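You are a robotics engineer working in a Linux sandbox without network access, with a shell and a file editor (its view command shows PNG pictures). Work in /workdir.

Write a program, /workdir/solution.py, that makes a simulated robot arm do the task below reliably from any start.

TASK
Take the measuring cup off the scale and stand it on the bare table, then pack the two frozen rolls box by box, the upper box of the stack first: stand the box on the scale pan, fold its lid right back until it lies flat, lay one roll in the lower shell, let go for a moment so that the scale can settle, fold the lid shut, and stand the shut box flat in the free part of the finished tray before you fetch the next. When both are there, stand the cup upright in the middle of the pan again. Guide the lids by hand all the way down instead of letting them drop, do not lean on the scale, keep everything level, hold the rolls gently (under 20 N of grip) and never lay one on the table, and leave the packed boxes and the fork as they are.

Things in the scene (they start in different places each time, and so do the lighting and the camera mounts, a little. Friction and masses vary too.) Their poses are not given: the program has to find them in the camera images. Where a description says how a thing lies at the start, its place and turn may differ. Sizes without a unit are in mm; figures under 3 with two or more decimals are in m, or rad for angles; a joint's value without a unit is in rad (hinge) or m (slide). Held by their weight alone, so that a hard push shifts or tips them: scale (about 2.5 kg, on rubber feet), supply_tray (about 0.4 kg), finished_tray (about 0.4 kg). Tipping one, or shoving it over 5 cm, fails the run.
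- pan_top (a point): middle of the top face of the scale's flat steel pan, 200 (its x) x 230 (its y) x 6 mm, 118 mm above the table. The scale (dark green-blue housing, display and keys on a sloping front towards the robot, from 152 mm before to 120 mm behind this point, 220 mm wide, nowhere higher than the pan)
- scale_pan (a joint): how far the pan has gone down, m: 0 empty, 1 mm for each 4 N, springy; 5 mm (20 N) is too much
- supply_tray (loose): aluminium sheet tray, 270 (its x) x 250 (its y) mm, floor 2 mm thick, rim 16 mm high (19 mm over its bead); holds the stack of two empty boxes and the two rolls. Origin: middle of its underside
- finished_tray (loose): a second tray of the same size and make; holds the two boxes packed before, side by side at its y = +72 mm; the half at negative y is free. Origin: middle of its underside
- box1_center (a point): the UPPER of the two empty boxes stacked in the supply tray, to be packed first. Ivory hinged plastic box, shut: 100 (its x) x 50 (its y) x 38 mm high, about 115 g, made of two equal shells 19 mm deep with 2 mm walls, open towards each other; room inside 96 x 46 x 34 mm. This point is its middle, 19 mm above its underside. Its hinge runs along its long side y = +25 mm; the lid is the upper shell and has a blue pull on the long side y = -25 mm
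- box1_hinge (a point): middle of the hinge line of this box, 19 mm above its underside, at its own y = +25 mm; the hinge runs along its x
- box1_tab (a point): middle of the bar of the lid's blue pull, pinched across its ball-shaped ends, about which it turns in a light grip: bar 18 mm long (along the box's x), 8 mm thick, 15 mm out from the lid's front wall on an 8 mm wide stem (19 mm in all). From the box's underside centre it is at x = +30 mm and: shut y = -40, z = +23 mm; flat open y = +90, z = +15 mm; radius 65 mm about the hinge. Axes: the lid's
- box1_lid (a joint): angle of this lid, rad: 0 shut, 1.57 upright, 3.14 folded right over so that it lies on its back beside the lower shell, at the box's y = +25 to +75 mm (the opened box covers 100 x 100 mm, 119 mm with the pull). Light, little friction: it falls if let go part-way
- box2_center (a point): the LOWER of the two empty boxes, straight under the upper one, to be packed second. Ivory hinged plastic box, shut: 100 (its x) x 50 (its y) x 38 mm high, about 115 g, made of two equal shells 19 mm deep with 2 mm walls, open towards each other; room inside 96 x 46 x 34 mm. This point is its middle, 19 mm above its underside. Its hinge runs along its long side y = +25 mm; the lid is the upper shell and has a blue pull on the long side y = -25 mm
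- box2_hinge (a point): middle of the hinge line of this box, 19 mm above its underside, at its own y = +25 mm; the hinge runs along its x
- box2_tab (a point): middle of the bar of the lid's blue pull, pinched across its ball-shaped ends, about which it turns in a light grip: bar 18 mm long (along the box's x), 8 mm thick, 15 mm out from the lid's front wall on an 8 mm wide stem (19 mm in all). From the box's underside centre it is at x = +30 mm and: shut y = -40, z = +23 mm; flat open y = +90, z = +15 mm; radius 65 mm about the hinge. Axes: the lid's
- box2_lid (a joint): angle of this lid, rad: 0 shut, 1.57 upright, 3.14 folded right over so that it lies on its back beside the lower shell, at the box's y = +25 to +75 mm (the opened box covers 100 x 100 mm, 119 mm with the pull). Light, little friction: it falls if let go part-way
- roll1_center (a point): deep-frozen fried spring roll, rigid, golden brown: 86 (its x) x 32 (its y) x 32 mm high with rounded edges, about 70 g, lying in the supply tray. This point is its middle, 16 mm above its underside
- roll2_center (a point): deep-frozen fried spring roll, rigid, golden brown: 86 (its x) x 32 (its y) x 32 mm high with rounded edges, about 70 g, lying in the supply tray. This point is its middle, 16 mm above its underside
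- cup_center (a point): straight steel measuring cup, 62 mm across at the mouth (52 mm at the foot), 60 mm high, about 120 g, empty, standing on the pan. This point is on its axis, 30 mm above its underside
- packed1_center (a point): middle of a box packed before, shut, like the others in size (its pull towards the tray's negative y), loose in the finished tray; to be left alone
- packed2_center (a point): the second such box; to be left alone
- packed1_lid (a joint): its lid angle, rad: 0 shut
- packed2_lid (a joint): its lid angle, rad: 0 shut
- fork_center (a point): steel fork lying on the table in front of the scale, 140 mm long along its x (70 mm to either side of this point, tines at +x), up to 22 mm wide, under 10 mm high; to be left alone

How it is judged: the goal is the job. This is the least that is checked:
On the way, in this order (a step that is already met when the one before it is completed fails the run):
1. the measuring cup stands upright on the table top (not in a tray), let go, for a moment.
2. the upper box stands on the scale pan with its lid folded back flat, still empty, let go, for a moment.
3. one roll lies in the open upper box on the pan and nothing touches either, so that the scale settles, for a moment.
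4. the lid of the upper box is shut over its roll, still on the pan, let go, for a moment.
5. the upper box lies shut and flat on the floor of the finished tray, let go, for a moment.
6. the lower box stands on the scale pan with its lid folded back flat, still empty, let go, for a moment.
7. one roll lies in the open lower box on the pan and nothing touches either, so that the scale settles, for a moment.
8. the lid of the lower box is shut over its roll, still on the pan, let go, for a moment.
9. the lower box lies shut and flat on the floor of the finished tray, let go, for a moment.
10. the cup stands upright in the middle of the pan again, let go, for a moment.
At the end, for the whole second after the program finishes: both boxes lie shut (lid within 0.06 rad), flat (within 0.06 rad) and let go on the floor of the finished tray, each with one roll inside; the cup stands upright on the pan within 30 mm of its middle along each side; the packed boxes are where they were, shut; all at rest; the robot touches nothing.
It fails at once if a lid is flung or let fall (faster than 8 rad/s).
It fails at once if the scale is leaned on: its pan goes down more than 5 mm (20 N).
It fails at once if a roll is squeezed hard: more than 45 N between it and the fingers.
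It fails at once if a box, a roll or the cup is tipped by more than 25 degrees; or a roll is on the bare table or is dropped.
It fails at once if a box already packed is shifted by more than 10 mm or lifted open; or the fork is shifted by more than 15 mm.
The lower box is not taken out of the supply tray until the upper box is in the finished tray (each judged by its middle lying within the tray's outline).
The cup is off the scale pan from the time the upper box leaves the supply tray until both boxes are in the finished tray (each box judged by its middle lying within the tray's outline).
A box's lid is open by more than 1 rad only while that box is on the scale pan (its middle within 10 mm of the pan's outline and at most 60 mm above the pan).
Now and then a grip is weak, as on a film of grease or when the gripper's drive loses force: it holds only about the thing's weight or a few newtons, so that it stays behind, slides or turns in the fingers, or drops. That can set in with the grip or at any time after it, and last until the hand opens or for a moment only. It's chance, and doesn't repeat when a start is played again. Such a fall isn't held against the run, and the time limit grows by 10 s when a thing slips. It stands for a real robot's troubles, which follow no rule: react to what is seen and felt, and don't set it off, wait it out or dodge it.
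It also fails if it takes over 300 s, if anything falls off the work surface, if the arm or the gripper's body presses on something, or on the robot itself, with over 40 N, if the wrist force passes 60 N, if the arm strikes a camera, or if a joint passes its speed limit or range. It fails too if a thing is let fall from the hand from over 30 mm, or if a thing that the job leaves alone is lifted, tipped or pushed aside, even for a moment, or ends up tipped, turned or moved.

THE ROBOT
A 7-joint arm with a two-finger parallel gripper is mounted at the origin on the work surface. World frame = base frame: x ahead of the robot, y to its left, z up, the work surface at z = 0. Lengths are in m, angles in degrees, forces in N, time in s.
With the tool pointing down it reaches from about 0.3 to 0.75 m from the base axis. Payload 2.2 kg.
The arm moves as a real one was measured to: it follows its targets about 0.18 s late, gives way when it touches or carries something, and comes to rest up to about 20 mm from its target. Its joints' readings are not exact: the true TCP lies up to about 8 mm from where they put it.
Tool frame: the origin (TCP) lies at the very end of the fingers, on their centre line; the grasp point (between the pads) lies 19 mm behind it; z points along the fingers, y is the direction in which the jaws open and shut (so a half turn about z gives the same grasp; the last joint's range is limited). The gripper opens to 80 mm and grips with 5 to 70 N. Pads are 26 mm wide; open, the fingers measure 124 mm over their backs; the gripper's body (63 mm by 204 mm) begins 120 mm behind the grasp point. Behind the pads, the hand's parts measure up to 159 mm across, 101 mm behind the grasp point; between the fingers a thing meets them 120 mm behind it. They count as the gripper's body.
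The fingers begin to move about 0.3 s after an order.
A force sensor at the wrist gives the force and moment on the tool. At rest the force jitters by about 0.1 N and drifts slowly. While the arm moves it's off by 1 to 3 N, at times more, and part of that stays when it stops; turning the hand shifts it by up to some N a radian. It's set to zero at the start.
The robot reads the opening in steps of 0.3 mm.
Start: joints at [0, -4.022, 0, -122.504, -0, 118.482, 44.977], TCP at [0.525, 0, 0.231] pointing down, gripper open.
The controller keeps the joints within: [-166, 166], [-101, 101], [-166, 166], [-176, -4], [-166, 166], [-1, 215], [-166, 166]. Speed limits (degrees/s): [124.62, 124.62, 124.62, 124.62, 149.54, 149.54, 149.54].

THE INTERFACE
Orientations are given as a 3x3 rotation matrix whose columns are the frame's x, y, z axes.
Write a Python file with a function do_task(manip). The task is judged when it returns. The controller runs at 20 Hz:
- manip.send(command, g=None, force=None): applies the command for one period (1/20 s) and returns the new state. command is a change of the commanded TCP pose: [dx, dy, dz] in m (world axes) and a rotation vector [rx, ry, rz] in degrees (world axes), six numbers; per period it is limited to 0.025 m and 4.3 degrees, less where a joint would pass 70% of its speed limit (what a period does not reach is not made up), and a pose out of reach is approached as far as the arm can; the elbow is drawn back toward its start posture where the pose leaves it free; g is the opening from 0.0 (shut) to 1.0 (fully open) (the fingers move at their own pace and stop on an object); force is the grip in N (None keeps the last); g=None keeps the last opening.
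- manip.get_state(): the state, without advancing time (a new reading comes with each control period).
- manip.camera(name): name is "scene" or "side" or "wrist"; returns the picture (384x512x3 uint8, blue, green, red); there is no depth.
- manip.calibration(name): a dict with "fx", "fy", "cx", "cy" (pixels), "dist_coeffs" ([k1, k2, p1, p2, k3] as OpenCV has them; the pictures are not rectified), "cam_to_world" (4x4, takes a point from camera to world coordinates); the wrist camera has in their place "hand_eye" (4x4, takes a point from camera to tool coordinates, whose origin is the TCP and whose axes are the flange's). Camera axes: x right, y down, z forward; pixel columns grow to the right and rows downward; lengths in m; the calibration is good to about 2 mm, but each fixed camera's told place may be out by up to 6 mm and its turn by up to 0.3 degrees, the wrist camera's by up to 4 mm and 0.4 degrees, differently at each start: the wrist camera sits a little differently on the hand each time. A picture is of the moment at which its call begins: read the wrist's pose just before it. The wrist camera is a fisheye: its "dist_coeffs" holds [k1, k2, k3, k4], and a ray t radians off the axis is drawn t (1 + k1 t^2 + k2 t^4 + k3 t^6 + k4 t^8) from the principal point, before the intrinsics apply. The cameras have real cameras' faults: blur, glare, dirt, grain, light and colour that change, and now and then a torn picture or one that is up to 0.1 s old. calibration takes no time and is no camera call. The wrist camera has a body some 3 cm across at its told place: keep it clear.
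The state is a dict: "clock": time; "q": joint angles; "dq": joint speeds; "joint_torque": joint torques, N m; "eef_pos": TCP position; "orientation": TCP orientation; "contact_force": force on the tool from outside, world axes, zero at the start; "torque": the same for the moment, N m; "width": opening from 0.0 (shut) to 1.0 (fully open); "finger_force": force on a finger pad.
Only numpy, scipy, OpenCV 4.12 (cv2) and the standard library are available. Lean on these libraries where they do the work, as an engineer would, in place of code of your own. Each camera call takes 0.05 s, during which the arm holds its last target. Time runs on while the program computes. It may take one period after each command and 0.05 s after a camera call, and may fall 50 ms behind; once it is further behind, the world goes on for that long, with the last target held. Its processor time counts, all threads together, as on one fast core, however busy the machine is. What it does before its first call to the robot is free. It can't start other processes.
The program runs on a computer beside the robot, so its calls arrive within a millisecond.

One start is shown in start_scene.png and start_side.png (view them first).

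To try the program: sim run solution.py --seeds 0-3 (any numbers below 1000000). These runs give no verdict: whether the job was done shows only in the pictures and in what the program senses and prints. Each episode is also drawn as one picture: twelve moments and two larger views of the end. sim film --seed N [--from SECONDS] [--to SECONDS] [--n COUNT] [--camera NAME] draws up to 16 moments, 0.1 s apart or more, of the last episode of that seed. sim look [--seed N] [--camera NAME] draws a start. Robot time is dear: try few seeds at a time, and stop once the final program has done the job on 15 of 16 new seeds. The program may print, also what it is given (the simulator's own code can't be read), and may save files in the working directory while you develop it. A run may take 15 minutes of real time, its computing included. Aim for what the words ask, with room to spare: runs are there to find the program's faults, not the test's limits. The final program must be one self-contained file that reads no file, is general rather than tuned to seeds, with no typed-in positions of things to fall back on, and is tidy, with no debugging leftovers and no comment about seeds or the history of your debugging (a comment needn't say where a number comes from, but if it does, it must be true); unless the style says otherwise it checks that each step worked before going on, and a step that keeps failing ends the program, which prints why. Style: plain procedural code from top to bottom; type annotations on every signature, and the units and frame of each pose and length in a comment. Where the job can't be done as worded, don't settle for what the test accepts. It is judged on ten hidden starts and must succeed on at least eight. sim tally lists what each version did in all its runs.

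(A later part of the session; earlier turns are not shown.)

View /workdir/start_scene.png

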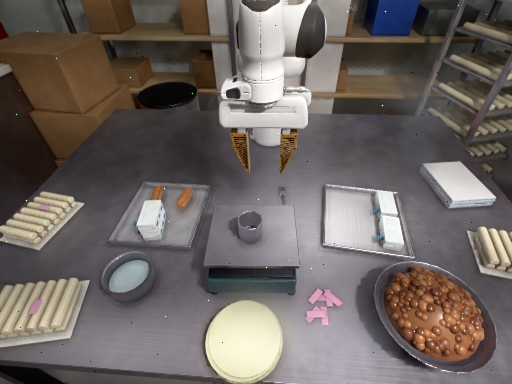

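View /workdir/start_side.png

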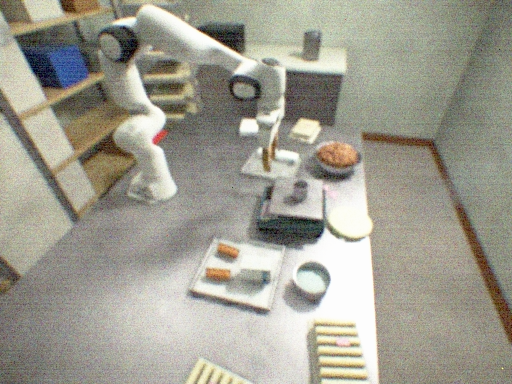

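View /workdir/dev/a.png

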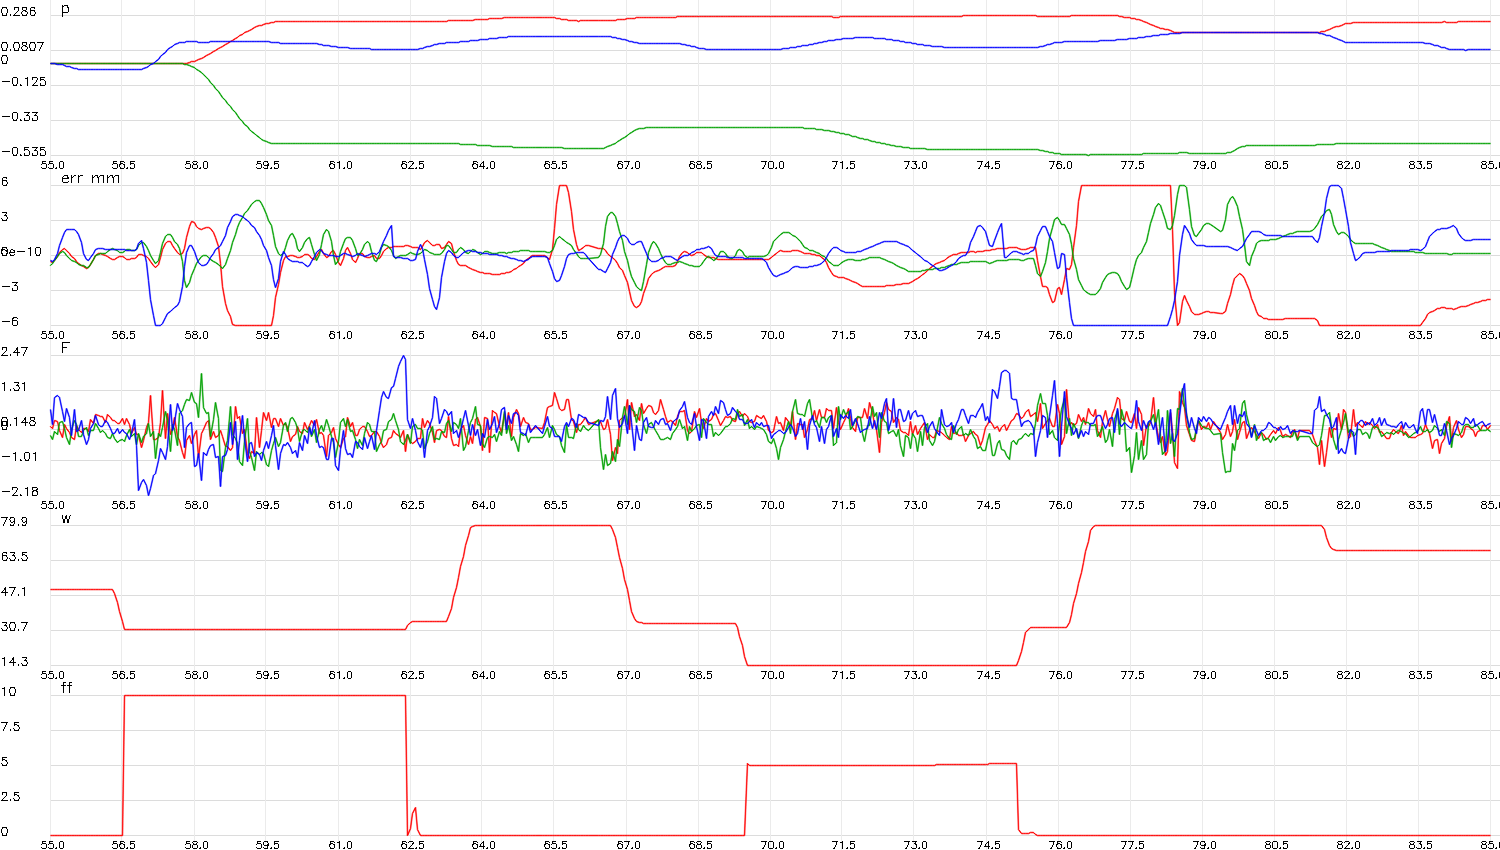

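```bash
cd /workdir; python3 dev/show.py 22 plot 112 130; python3 dev/show.py 22 views 114 142; python3 - <<'E'
import pickle,numpy as np
np.set_printoptions(precision=1,suppress=True,linewidth=170)
R=pickle.load(open('dev/data/r22.pkl','rb'))
for s in R['log'][::6]:
    if 74<s['t']<82 or 116<s['t']<128:print(round(s['t'],1),s['q'],(s['p']-s['want'])*1e3,s['p']*1e3)
E
```

View /workdir/dev/a.png

View /workdir/dev/c.png

```text
74.2 [-32.4  56.5  14.1 -53.   25.7  88.2 -74.3] [ 0.3 -0.5  1.6] [ 698.2 -116.2  143.4]
74.5 [-32.5  56.8  14.2 -53.   25.7  88.4 -74.4] [ 0.4 -0.6  1.4] [ 698.3 -116.3  140.2]
74.8 [-32.6  56.9  14.5 -53.1  25.4  88.6 -74.4] [ 0.6 -0.5  2.7] [ 698.4 -116.2  138.5]
75.1 [-32.8  56.9  14.9 -53.1  25.1  88.6 -74.4] [ 0.6 -0.4  0.3] [ 698.5 -116.   138.8]
75.4 [-32.8  56.9  15.  -53.1  25.   88.7 -74.4] [ 0.6 -0.3  0.3] [ 698.5 -116.   138.8]
75.7 [-33.1  58.5  15.1 -48.   24.   84.8 -73.4] [-2.7 -0.7  2.4] [ 695.6 -127.3  152.4]
76.0 [-33.3  63.6  16.  -36.7  22.9  78.6 -71.1] [-2.8  3.  -1. ] [ 696.3 -143.7  170.1]
76.3 [-33.7  64.9  17.3 -34.   22.2  77.8 -70.1] [ 0.6 -0.3 -6.3] [ 699.5 -146.9  174.8]
76.6 [-34.6  60.7  17.3 -41.2  22.2  82.4 -69.9] [12.6 -3.3 -9.5] [ 703.9 -149.7  175.3]
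76.9 [-35.7  54.   17.3 -52.   22.5  88.5 -66.8] [ 28.2  -2.4 -11.8] [ 703.4 -148.3  180.9]
77.2 [-35.9  45.3  16.1 -65.1  23.4  96.5 -60.2] [ 43.5  -1.6 -16.9] [ 698.2 -146.8  185.8]
77.5 [-34.4  34.5  13.6 -79.8  23.5 106.1 -47.5] [ 51.   -2.1 -19.4] [ 685.  -146.6  193.3]
77.8 [-28.2  22.9   9.2 -93.7  18.  115.5 -23.3] [ 42.8   1.2 -18.2] [ 659.8 -142.7  202.9]
78.1 [ -21.5   15.1    5.9 -101.3    7.1  117.9    5.2] [ 19.    4.2 -10. ] [ 626.6 -139.4  215.7]
78.4 [ -16.7   12.9    4.  -102.4   -2.2  114.9   29.3] [-3.2  3.4 -3.9] [ 603.7 -140.2  222.1]
78.7 [ -15.4   12.9    3.1 -101.4   -3.1  113.2   34.5] [-4.4  3.9  1.8] [ 602.5 -139.7  227.8]
79.0 [ -15.3   13.     2.9 -101.4   -3.1  113.2   34.6] [-4.9  2.5  0.8] [ 602.  -141.1  226.8]
79.4 [ -15.    13.     2.6 -101.4   -3.1  113.2   34.6] [-5.   2.1  0.7] [ 601.9 -141.5  226.7]
79.7 [ -12.5   12.6    2.6 -102.    -3.1  113.2   38.3] [-1.7  4.1  0.4] [ 604.2 -114.5  226.4]
80.0 [ -10.9   11.5    2.8 -103.2   -3.1  113.2   39.4] [-3.7 -0.1  2. ] [601.2 -93.8 228. ]
80.3 [ -10.8   11.3    2.8 -103.5   -3.1  113.2   39.4] [-5.5  1.3  1.7] [599.5 -92.3 227.7]
80.6 [ -10.8   11.3    2.8 -103.5   -3.1  113.2   39.4] [-5.5  1.5  1.6] [599.5 -92.1 227.6]
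80.9 [ -10.7   11.3    2.8 -103.5   -3.1  113.2   39.4] [-5.5  1.9  1.6] [599.5 -91.7 227.6]
81.4 [ -10.5   11.5    2.7 -103.5   -3.1  113.4   39.4] [-5.6  2.6  1.1] [600.2 -90.9 226.2]
81.7 [ -9.6  16.4   2.6 -99.9  -3.3 114.6  39.4] [-13.2   3.5   6.6] [623.  -85.5 203.6]
116.1 [-16.5  26.8   4.9 -81.6  -3.6 108.  -59. ] [ 4.7  1.1 -1.3] [ 676.4 -153.6  224.7]
116.4 [-16.6  25.5   4.4 -83.4  -3.3 108.5 -59.4] [0.9 0.1 0.1] [ 669.4 -156.3  226.1]
116.8 [-16.4  25.4   4.2 -83.7  -3.1 108.7 -59.4] [ 0.2 -0.6 -0.7] [ 668.7 -157.1  225.3]
117.2 [-15.2  26.3   3.7 -84.1  -3.1 110.2 -59. ] [-0.8  1.2  0.5] [ 674.2 -147.9  212.5]
117.5 [-13.1  30.    3.4 -83.8  -3.1 113.4 -57.3] [-4.  -0.   2.9] [ 689.4 -128.4  175.3]
117.8 [-12.3  31.8   3.1 -82.8  -3.1 114.1 -56.8] [-1.6  0.5 -1.3] [ 695.7 -123.4  162.7]
118.0 [-12.3  31.8   3.  -82.7  -3.1 114.1 -56.8] [-0.8 -0.4 -0.3] [ 696.5 -124.3  163.7]
118.3 [-12.1  32.1   2.8 -83.2  -3.  115.1 -56.8] [ 0.1 -0.3  0.3] [ 697.3 -124.2  157. ]
118.7 [-11.9  33.1   2.5 -84.3  -2.8 117.  -56.8] [-0.2 -0.   0.9] [ 697.  -123.9  138.9]
119.0 [-11.8  33.2   2.3 -84.5  -2.6 117.4 -56.8] [-0.5  0.3 -0.1] [ 696.8 -123.6  135.9]
119.2 [-11.5  33.2   2.  -84.5  -2.6 117.4 -56.8] [-0.5  0.1 -0.2] [ 696.7 -123.9  135.8]
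119.5 [-11.4  33.2   1.8 -84.5  -2.5 117.4 -56.8] [-0.5 -0.1 -0.2] [ 696.7 -124.   135.8]
119.8 [-11.3  33.2   1.7 -84.5  -2.4 117.4 -56.8] [-0.5 -0.  -0.2] [ 696.7 -123.9  135.8]
120.2 [-10.2  33.1   0.7 -84.5  -2.5 117.4 -56.7] [ 0.   0.2 -2. ] [ 697.3 -123.5  137.2]
120.5 [ -8.8  32.3  -0.1 -84.6  -4.3 117.1 -55.2] [ 1.3  0.4 -1.7] [ 698.4 -121.9  146.3]
120.8 [ -6.5  31.1  -1.  -84.8  -7.  116.5 -52.5] [ 1.6  0.6 -1.8] [ 698.6 -117.2  159.1]
121.0 [ -3.5  29.7  -1.9 -85.2 -10.7 115.6 -48.9] [ 1.4  1.3 -2. ] [ 698.2 -107.2  173.4]
121.3 [  0.2  28.6  -2.9 -85.6 -14.9 114.4 -44.3] [ 0.9  1.9 -2.2] [697.1 -91.7 186.1]
121.7 [  4.5  28.2  -3.9 -85.8 -19.5 112.9 -39.3] [ 0.2  2.2 -2.4] [695.7 -71.7 194. ]
122.0 [  9.   28.4  -4.8 -86.  -23.9 111.3 -34.1] [-1.6  2.4 -0.8] [693.2 -49.6 196.6]
122.2 [ 13.4  29.9  -6.2 -85.6 -27.9 109.8 -29.3] [-1.9  0.5 -0.6] [692.2 -30.8 190.5]
122.5 [ 17.5  32.1  -7.6 -84.9 -31.2 108.5 -25. ] [-1.9  0.5  0.5] [691.7 -14.6 179.6]
122.8 [ 20.8  34.9  -9.2 -84.  -33.7 107.6 -21.7] [-1.6  0.2  0.3] [691.5  -4.3 165. ]
123.2 [ 23.4  37.1 -10.7 -82.9 -35.3 106.8 -19.4] [-0.   1.8  4.9] [693.    2.7 155.9]
123.5 [ 25.4  38.9 -12.2 -82.1 -36.4 106.3 -18.1] [1.6 1.6 8.8] [694.5   4.4 149.6]
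123.8 [ 26.4  39.9 -13.3 -81.7 -36.8 106.1 -17.6] [ 2.  -0.9 10.6] [694.9   2.1 146.3]
124.0 [ 26.5  40.  -13.4 -81.6 -36.8 106.1 -17.5] [ 2.1 -1.2 10.3] [695.    1.8 145.6]
124.3 [ 26.7  40.1 -13.8 -81.6 -36.7 106.1 -17.5] [ 2.  -1.3 10.3] [694.9   1.7 145.6]
124.7 [ 27.1  40.2 -14.2 -81.6 -36.3 106.2 -17.5] [ 1.7 -1.5  9.6] [694.6   1.5 144.9]
125.0 [ 27.4  40.3 -14.7 -81.6 -36.1 106.3 -17.5] [ 1.7 -1.5  9.5] [694.6   1.5 144.8]
125.2 [ 27.7  40.4 -15.1 -81.6 -35.8 106.4 -17.5] [ 1.7 -1.7  9.3] [694.6   1.3 144.6]
125.5 [ 27.9  40.6 -15.4 -81.6 -35.7 106.5 -17.5] [ 1.7 -2.6  9.7] [694.6   0.4 143. ]
125.8 [ 28.2  40.7 -15.8 -81.6 -35.5 106.6 -17.5] [ 1.8 -2.8  0.7] [694.7   0.2 142.8]
126.2 [ 28.5  40.5 -16.1 -81.6 -34.9 106.6 -18.2] [ 1.2 -0.9  1.9] [694.1   2.1 144. ]
126.5 [ 28.7  40.7 -16.2 -81.6 -34.7 106.6 -18.2] [0.7 0.9 0.9] [693.6   3.9 143.1]
126.8 [ 30.3  40.7 -16.2 -79.3 -33.6 103.5 -18.7] [-1.5  1.5 -6.1] [690.7  24.6 157.2]
127.0 [ 31.1  40.6 -16.3 -76.9 -33.2 100.7 -19.7] [-0.5  1.6 -3.6] [691.3  35.7 175.8]
127.3 [ 31.3  39.3 -16.6 -75.9 -32.9  99.2 -20.7] [-0.3  1.7 -9. ] [691.6  35.7 196. ]
127.7 [ 31.   38.9 -18.2 -75.3 -29.4  98.2 -17.4] [-1.2  2.  -5. ] [685.1  27.4 200.1]
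128.0 [ 28.   37.5 -19.2 -75.2 -22.9  97.4  -9. ] [ 2.1  2.5 -5.3] [674.2   5.9 200.2]
```

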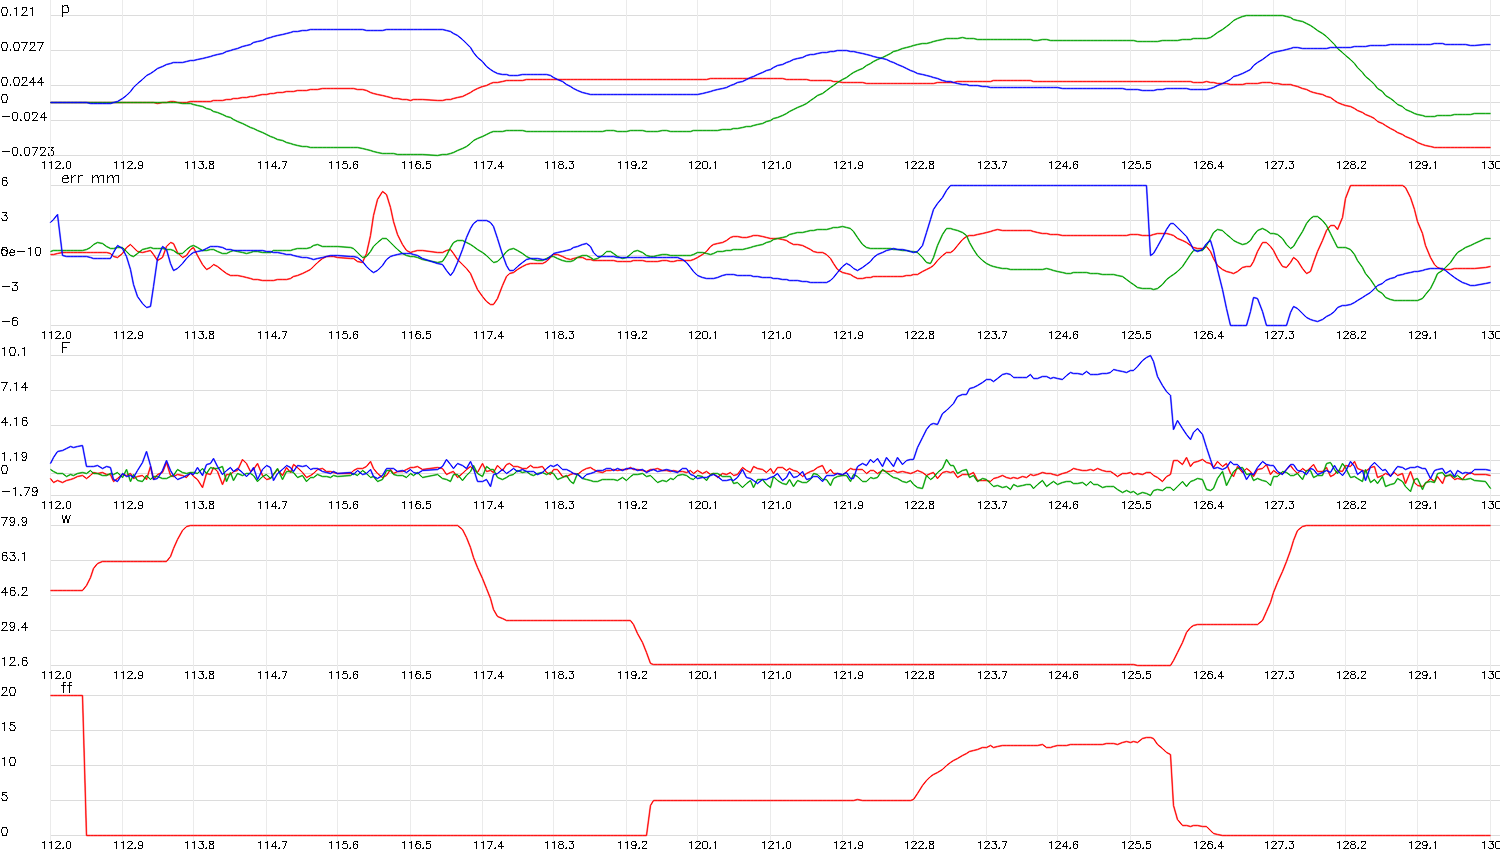

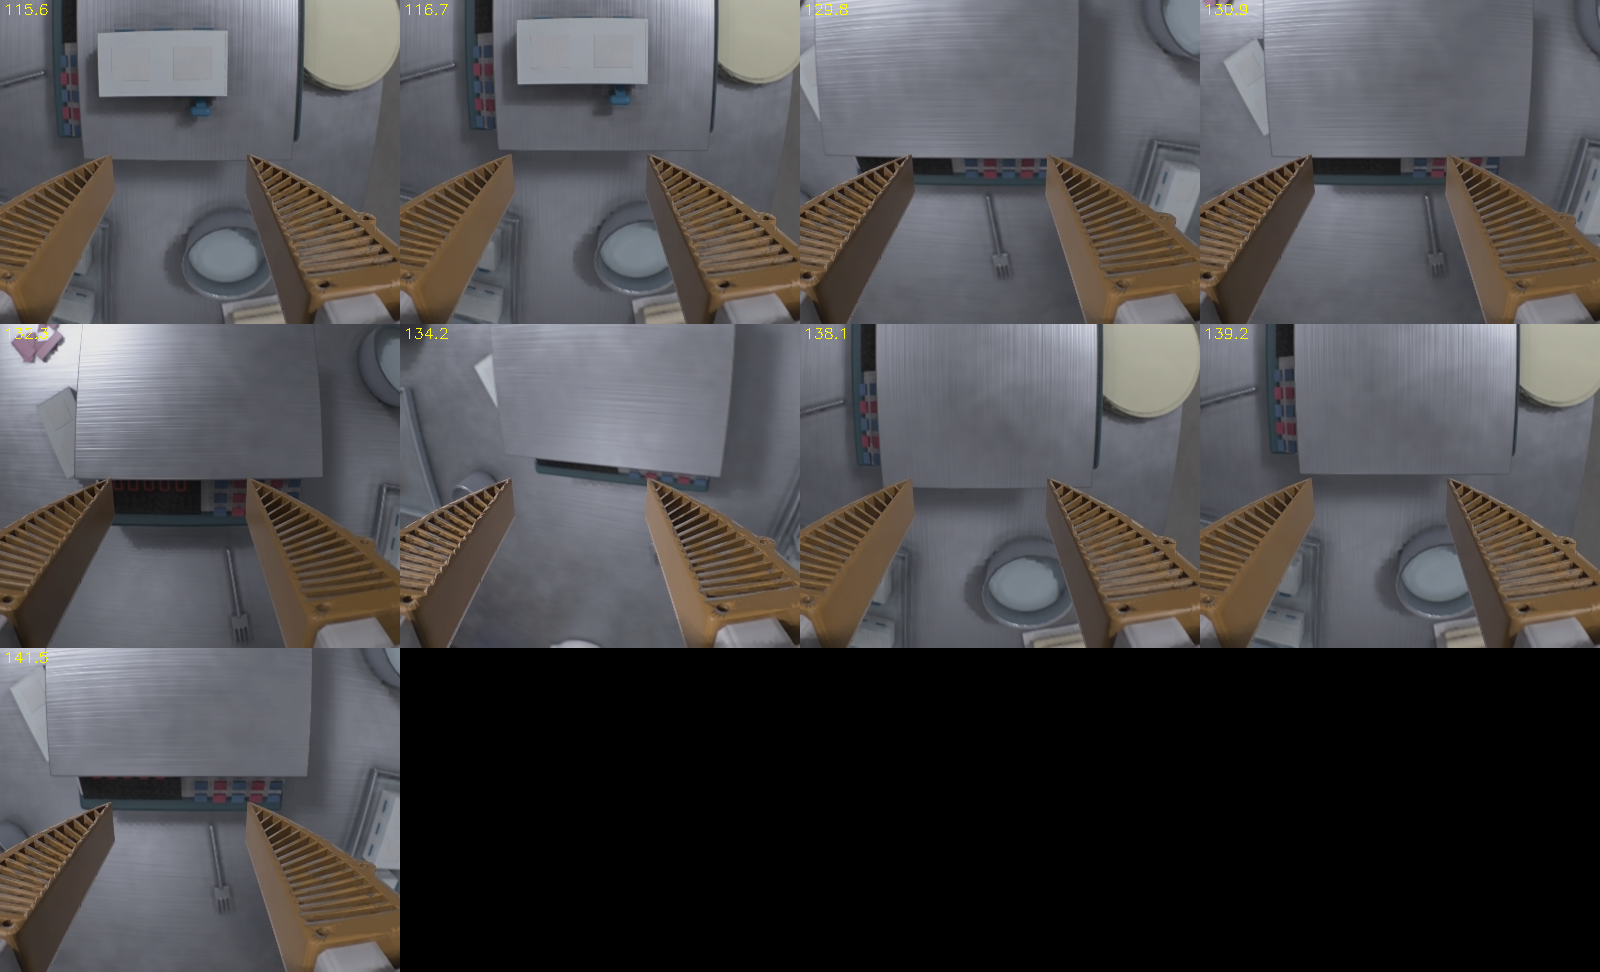

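```bash
cd /workdir; cp $(sim film --seed 22 --from 119.2 --to 123.6 --n 12 --camera wrist | awk '{print $2}') dev/a.png;  cp $(sim film --seed 22 --from 120 --to 128.8 --n 12 --camera scene | awk '{print $2}') dev/b.png; cp $(sim film --seed 22 --from 40.0 --to 44.4 --n 12 --camera wrist | awk '{print $2}') dev/c.png; python3 - <<'E'
import pickle,numpy as np
for sd in (20,0,8,11,22):
    R=pickle.load(open(f'dev/data/r{sd}.pkl','rb'));L=R['log']
    print(sd,[(round(b['t'],1),round(b['w']*1e3,1)) for a,b in zip(L,L[1:]) if b['held'] and not a['held'] and b['w']<.02])
E
```

View /workdir/dev/a.png

View /workdir/dev/b.png

View /workdir/dev/c.png

```text
20 [(42.1, 14.3), (73.1, 14.3), (118.7, 14.3), (150.4, 14.3)]
0 [(40.0, 14.3), (70.2, 14.3), (112.5, 14.3), (142.4, 14.3)]
8 [(39.7, 14.3), (69.0, 14.3), (112.7, 14.3), (142.6, 14.3)]
11 [(39.3, 14.3), (70.0, 14.3), (114.4, 14.3), (146.4, 14.3)]
22 [(39.0, 14.3), (69.7, 14.3), (119.8, 12.9)]
```

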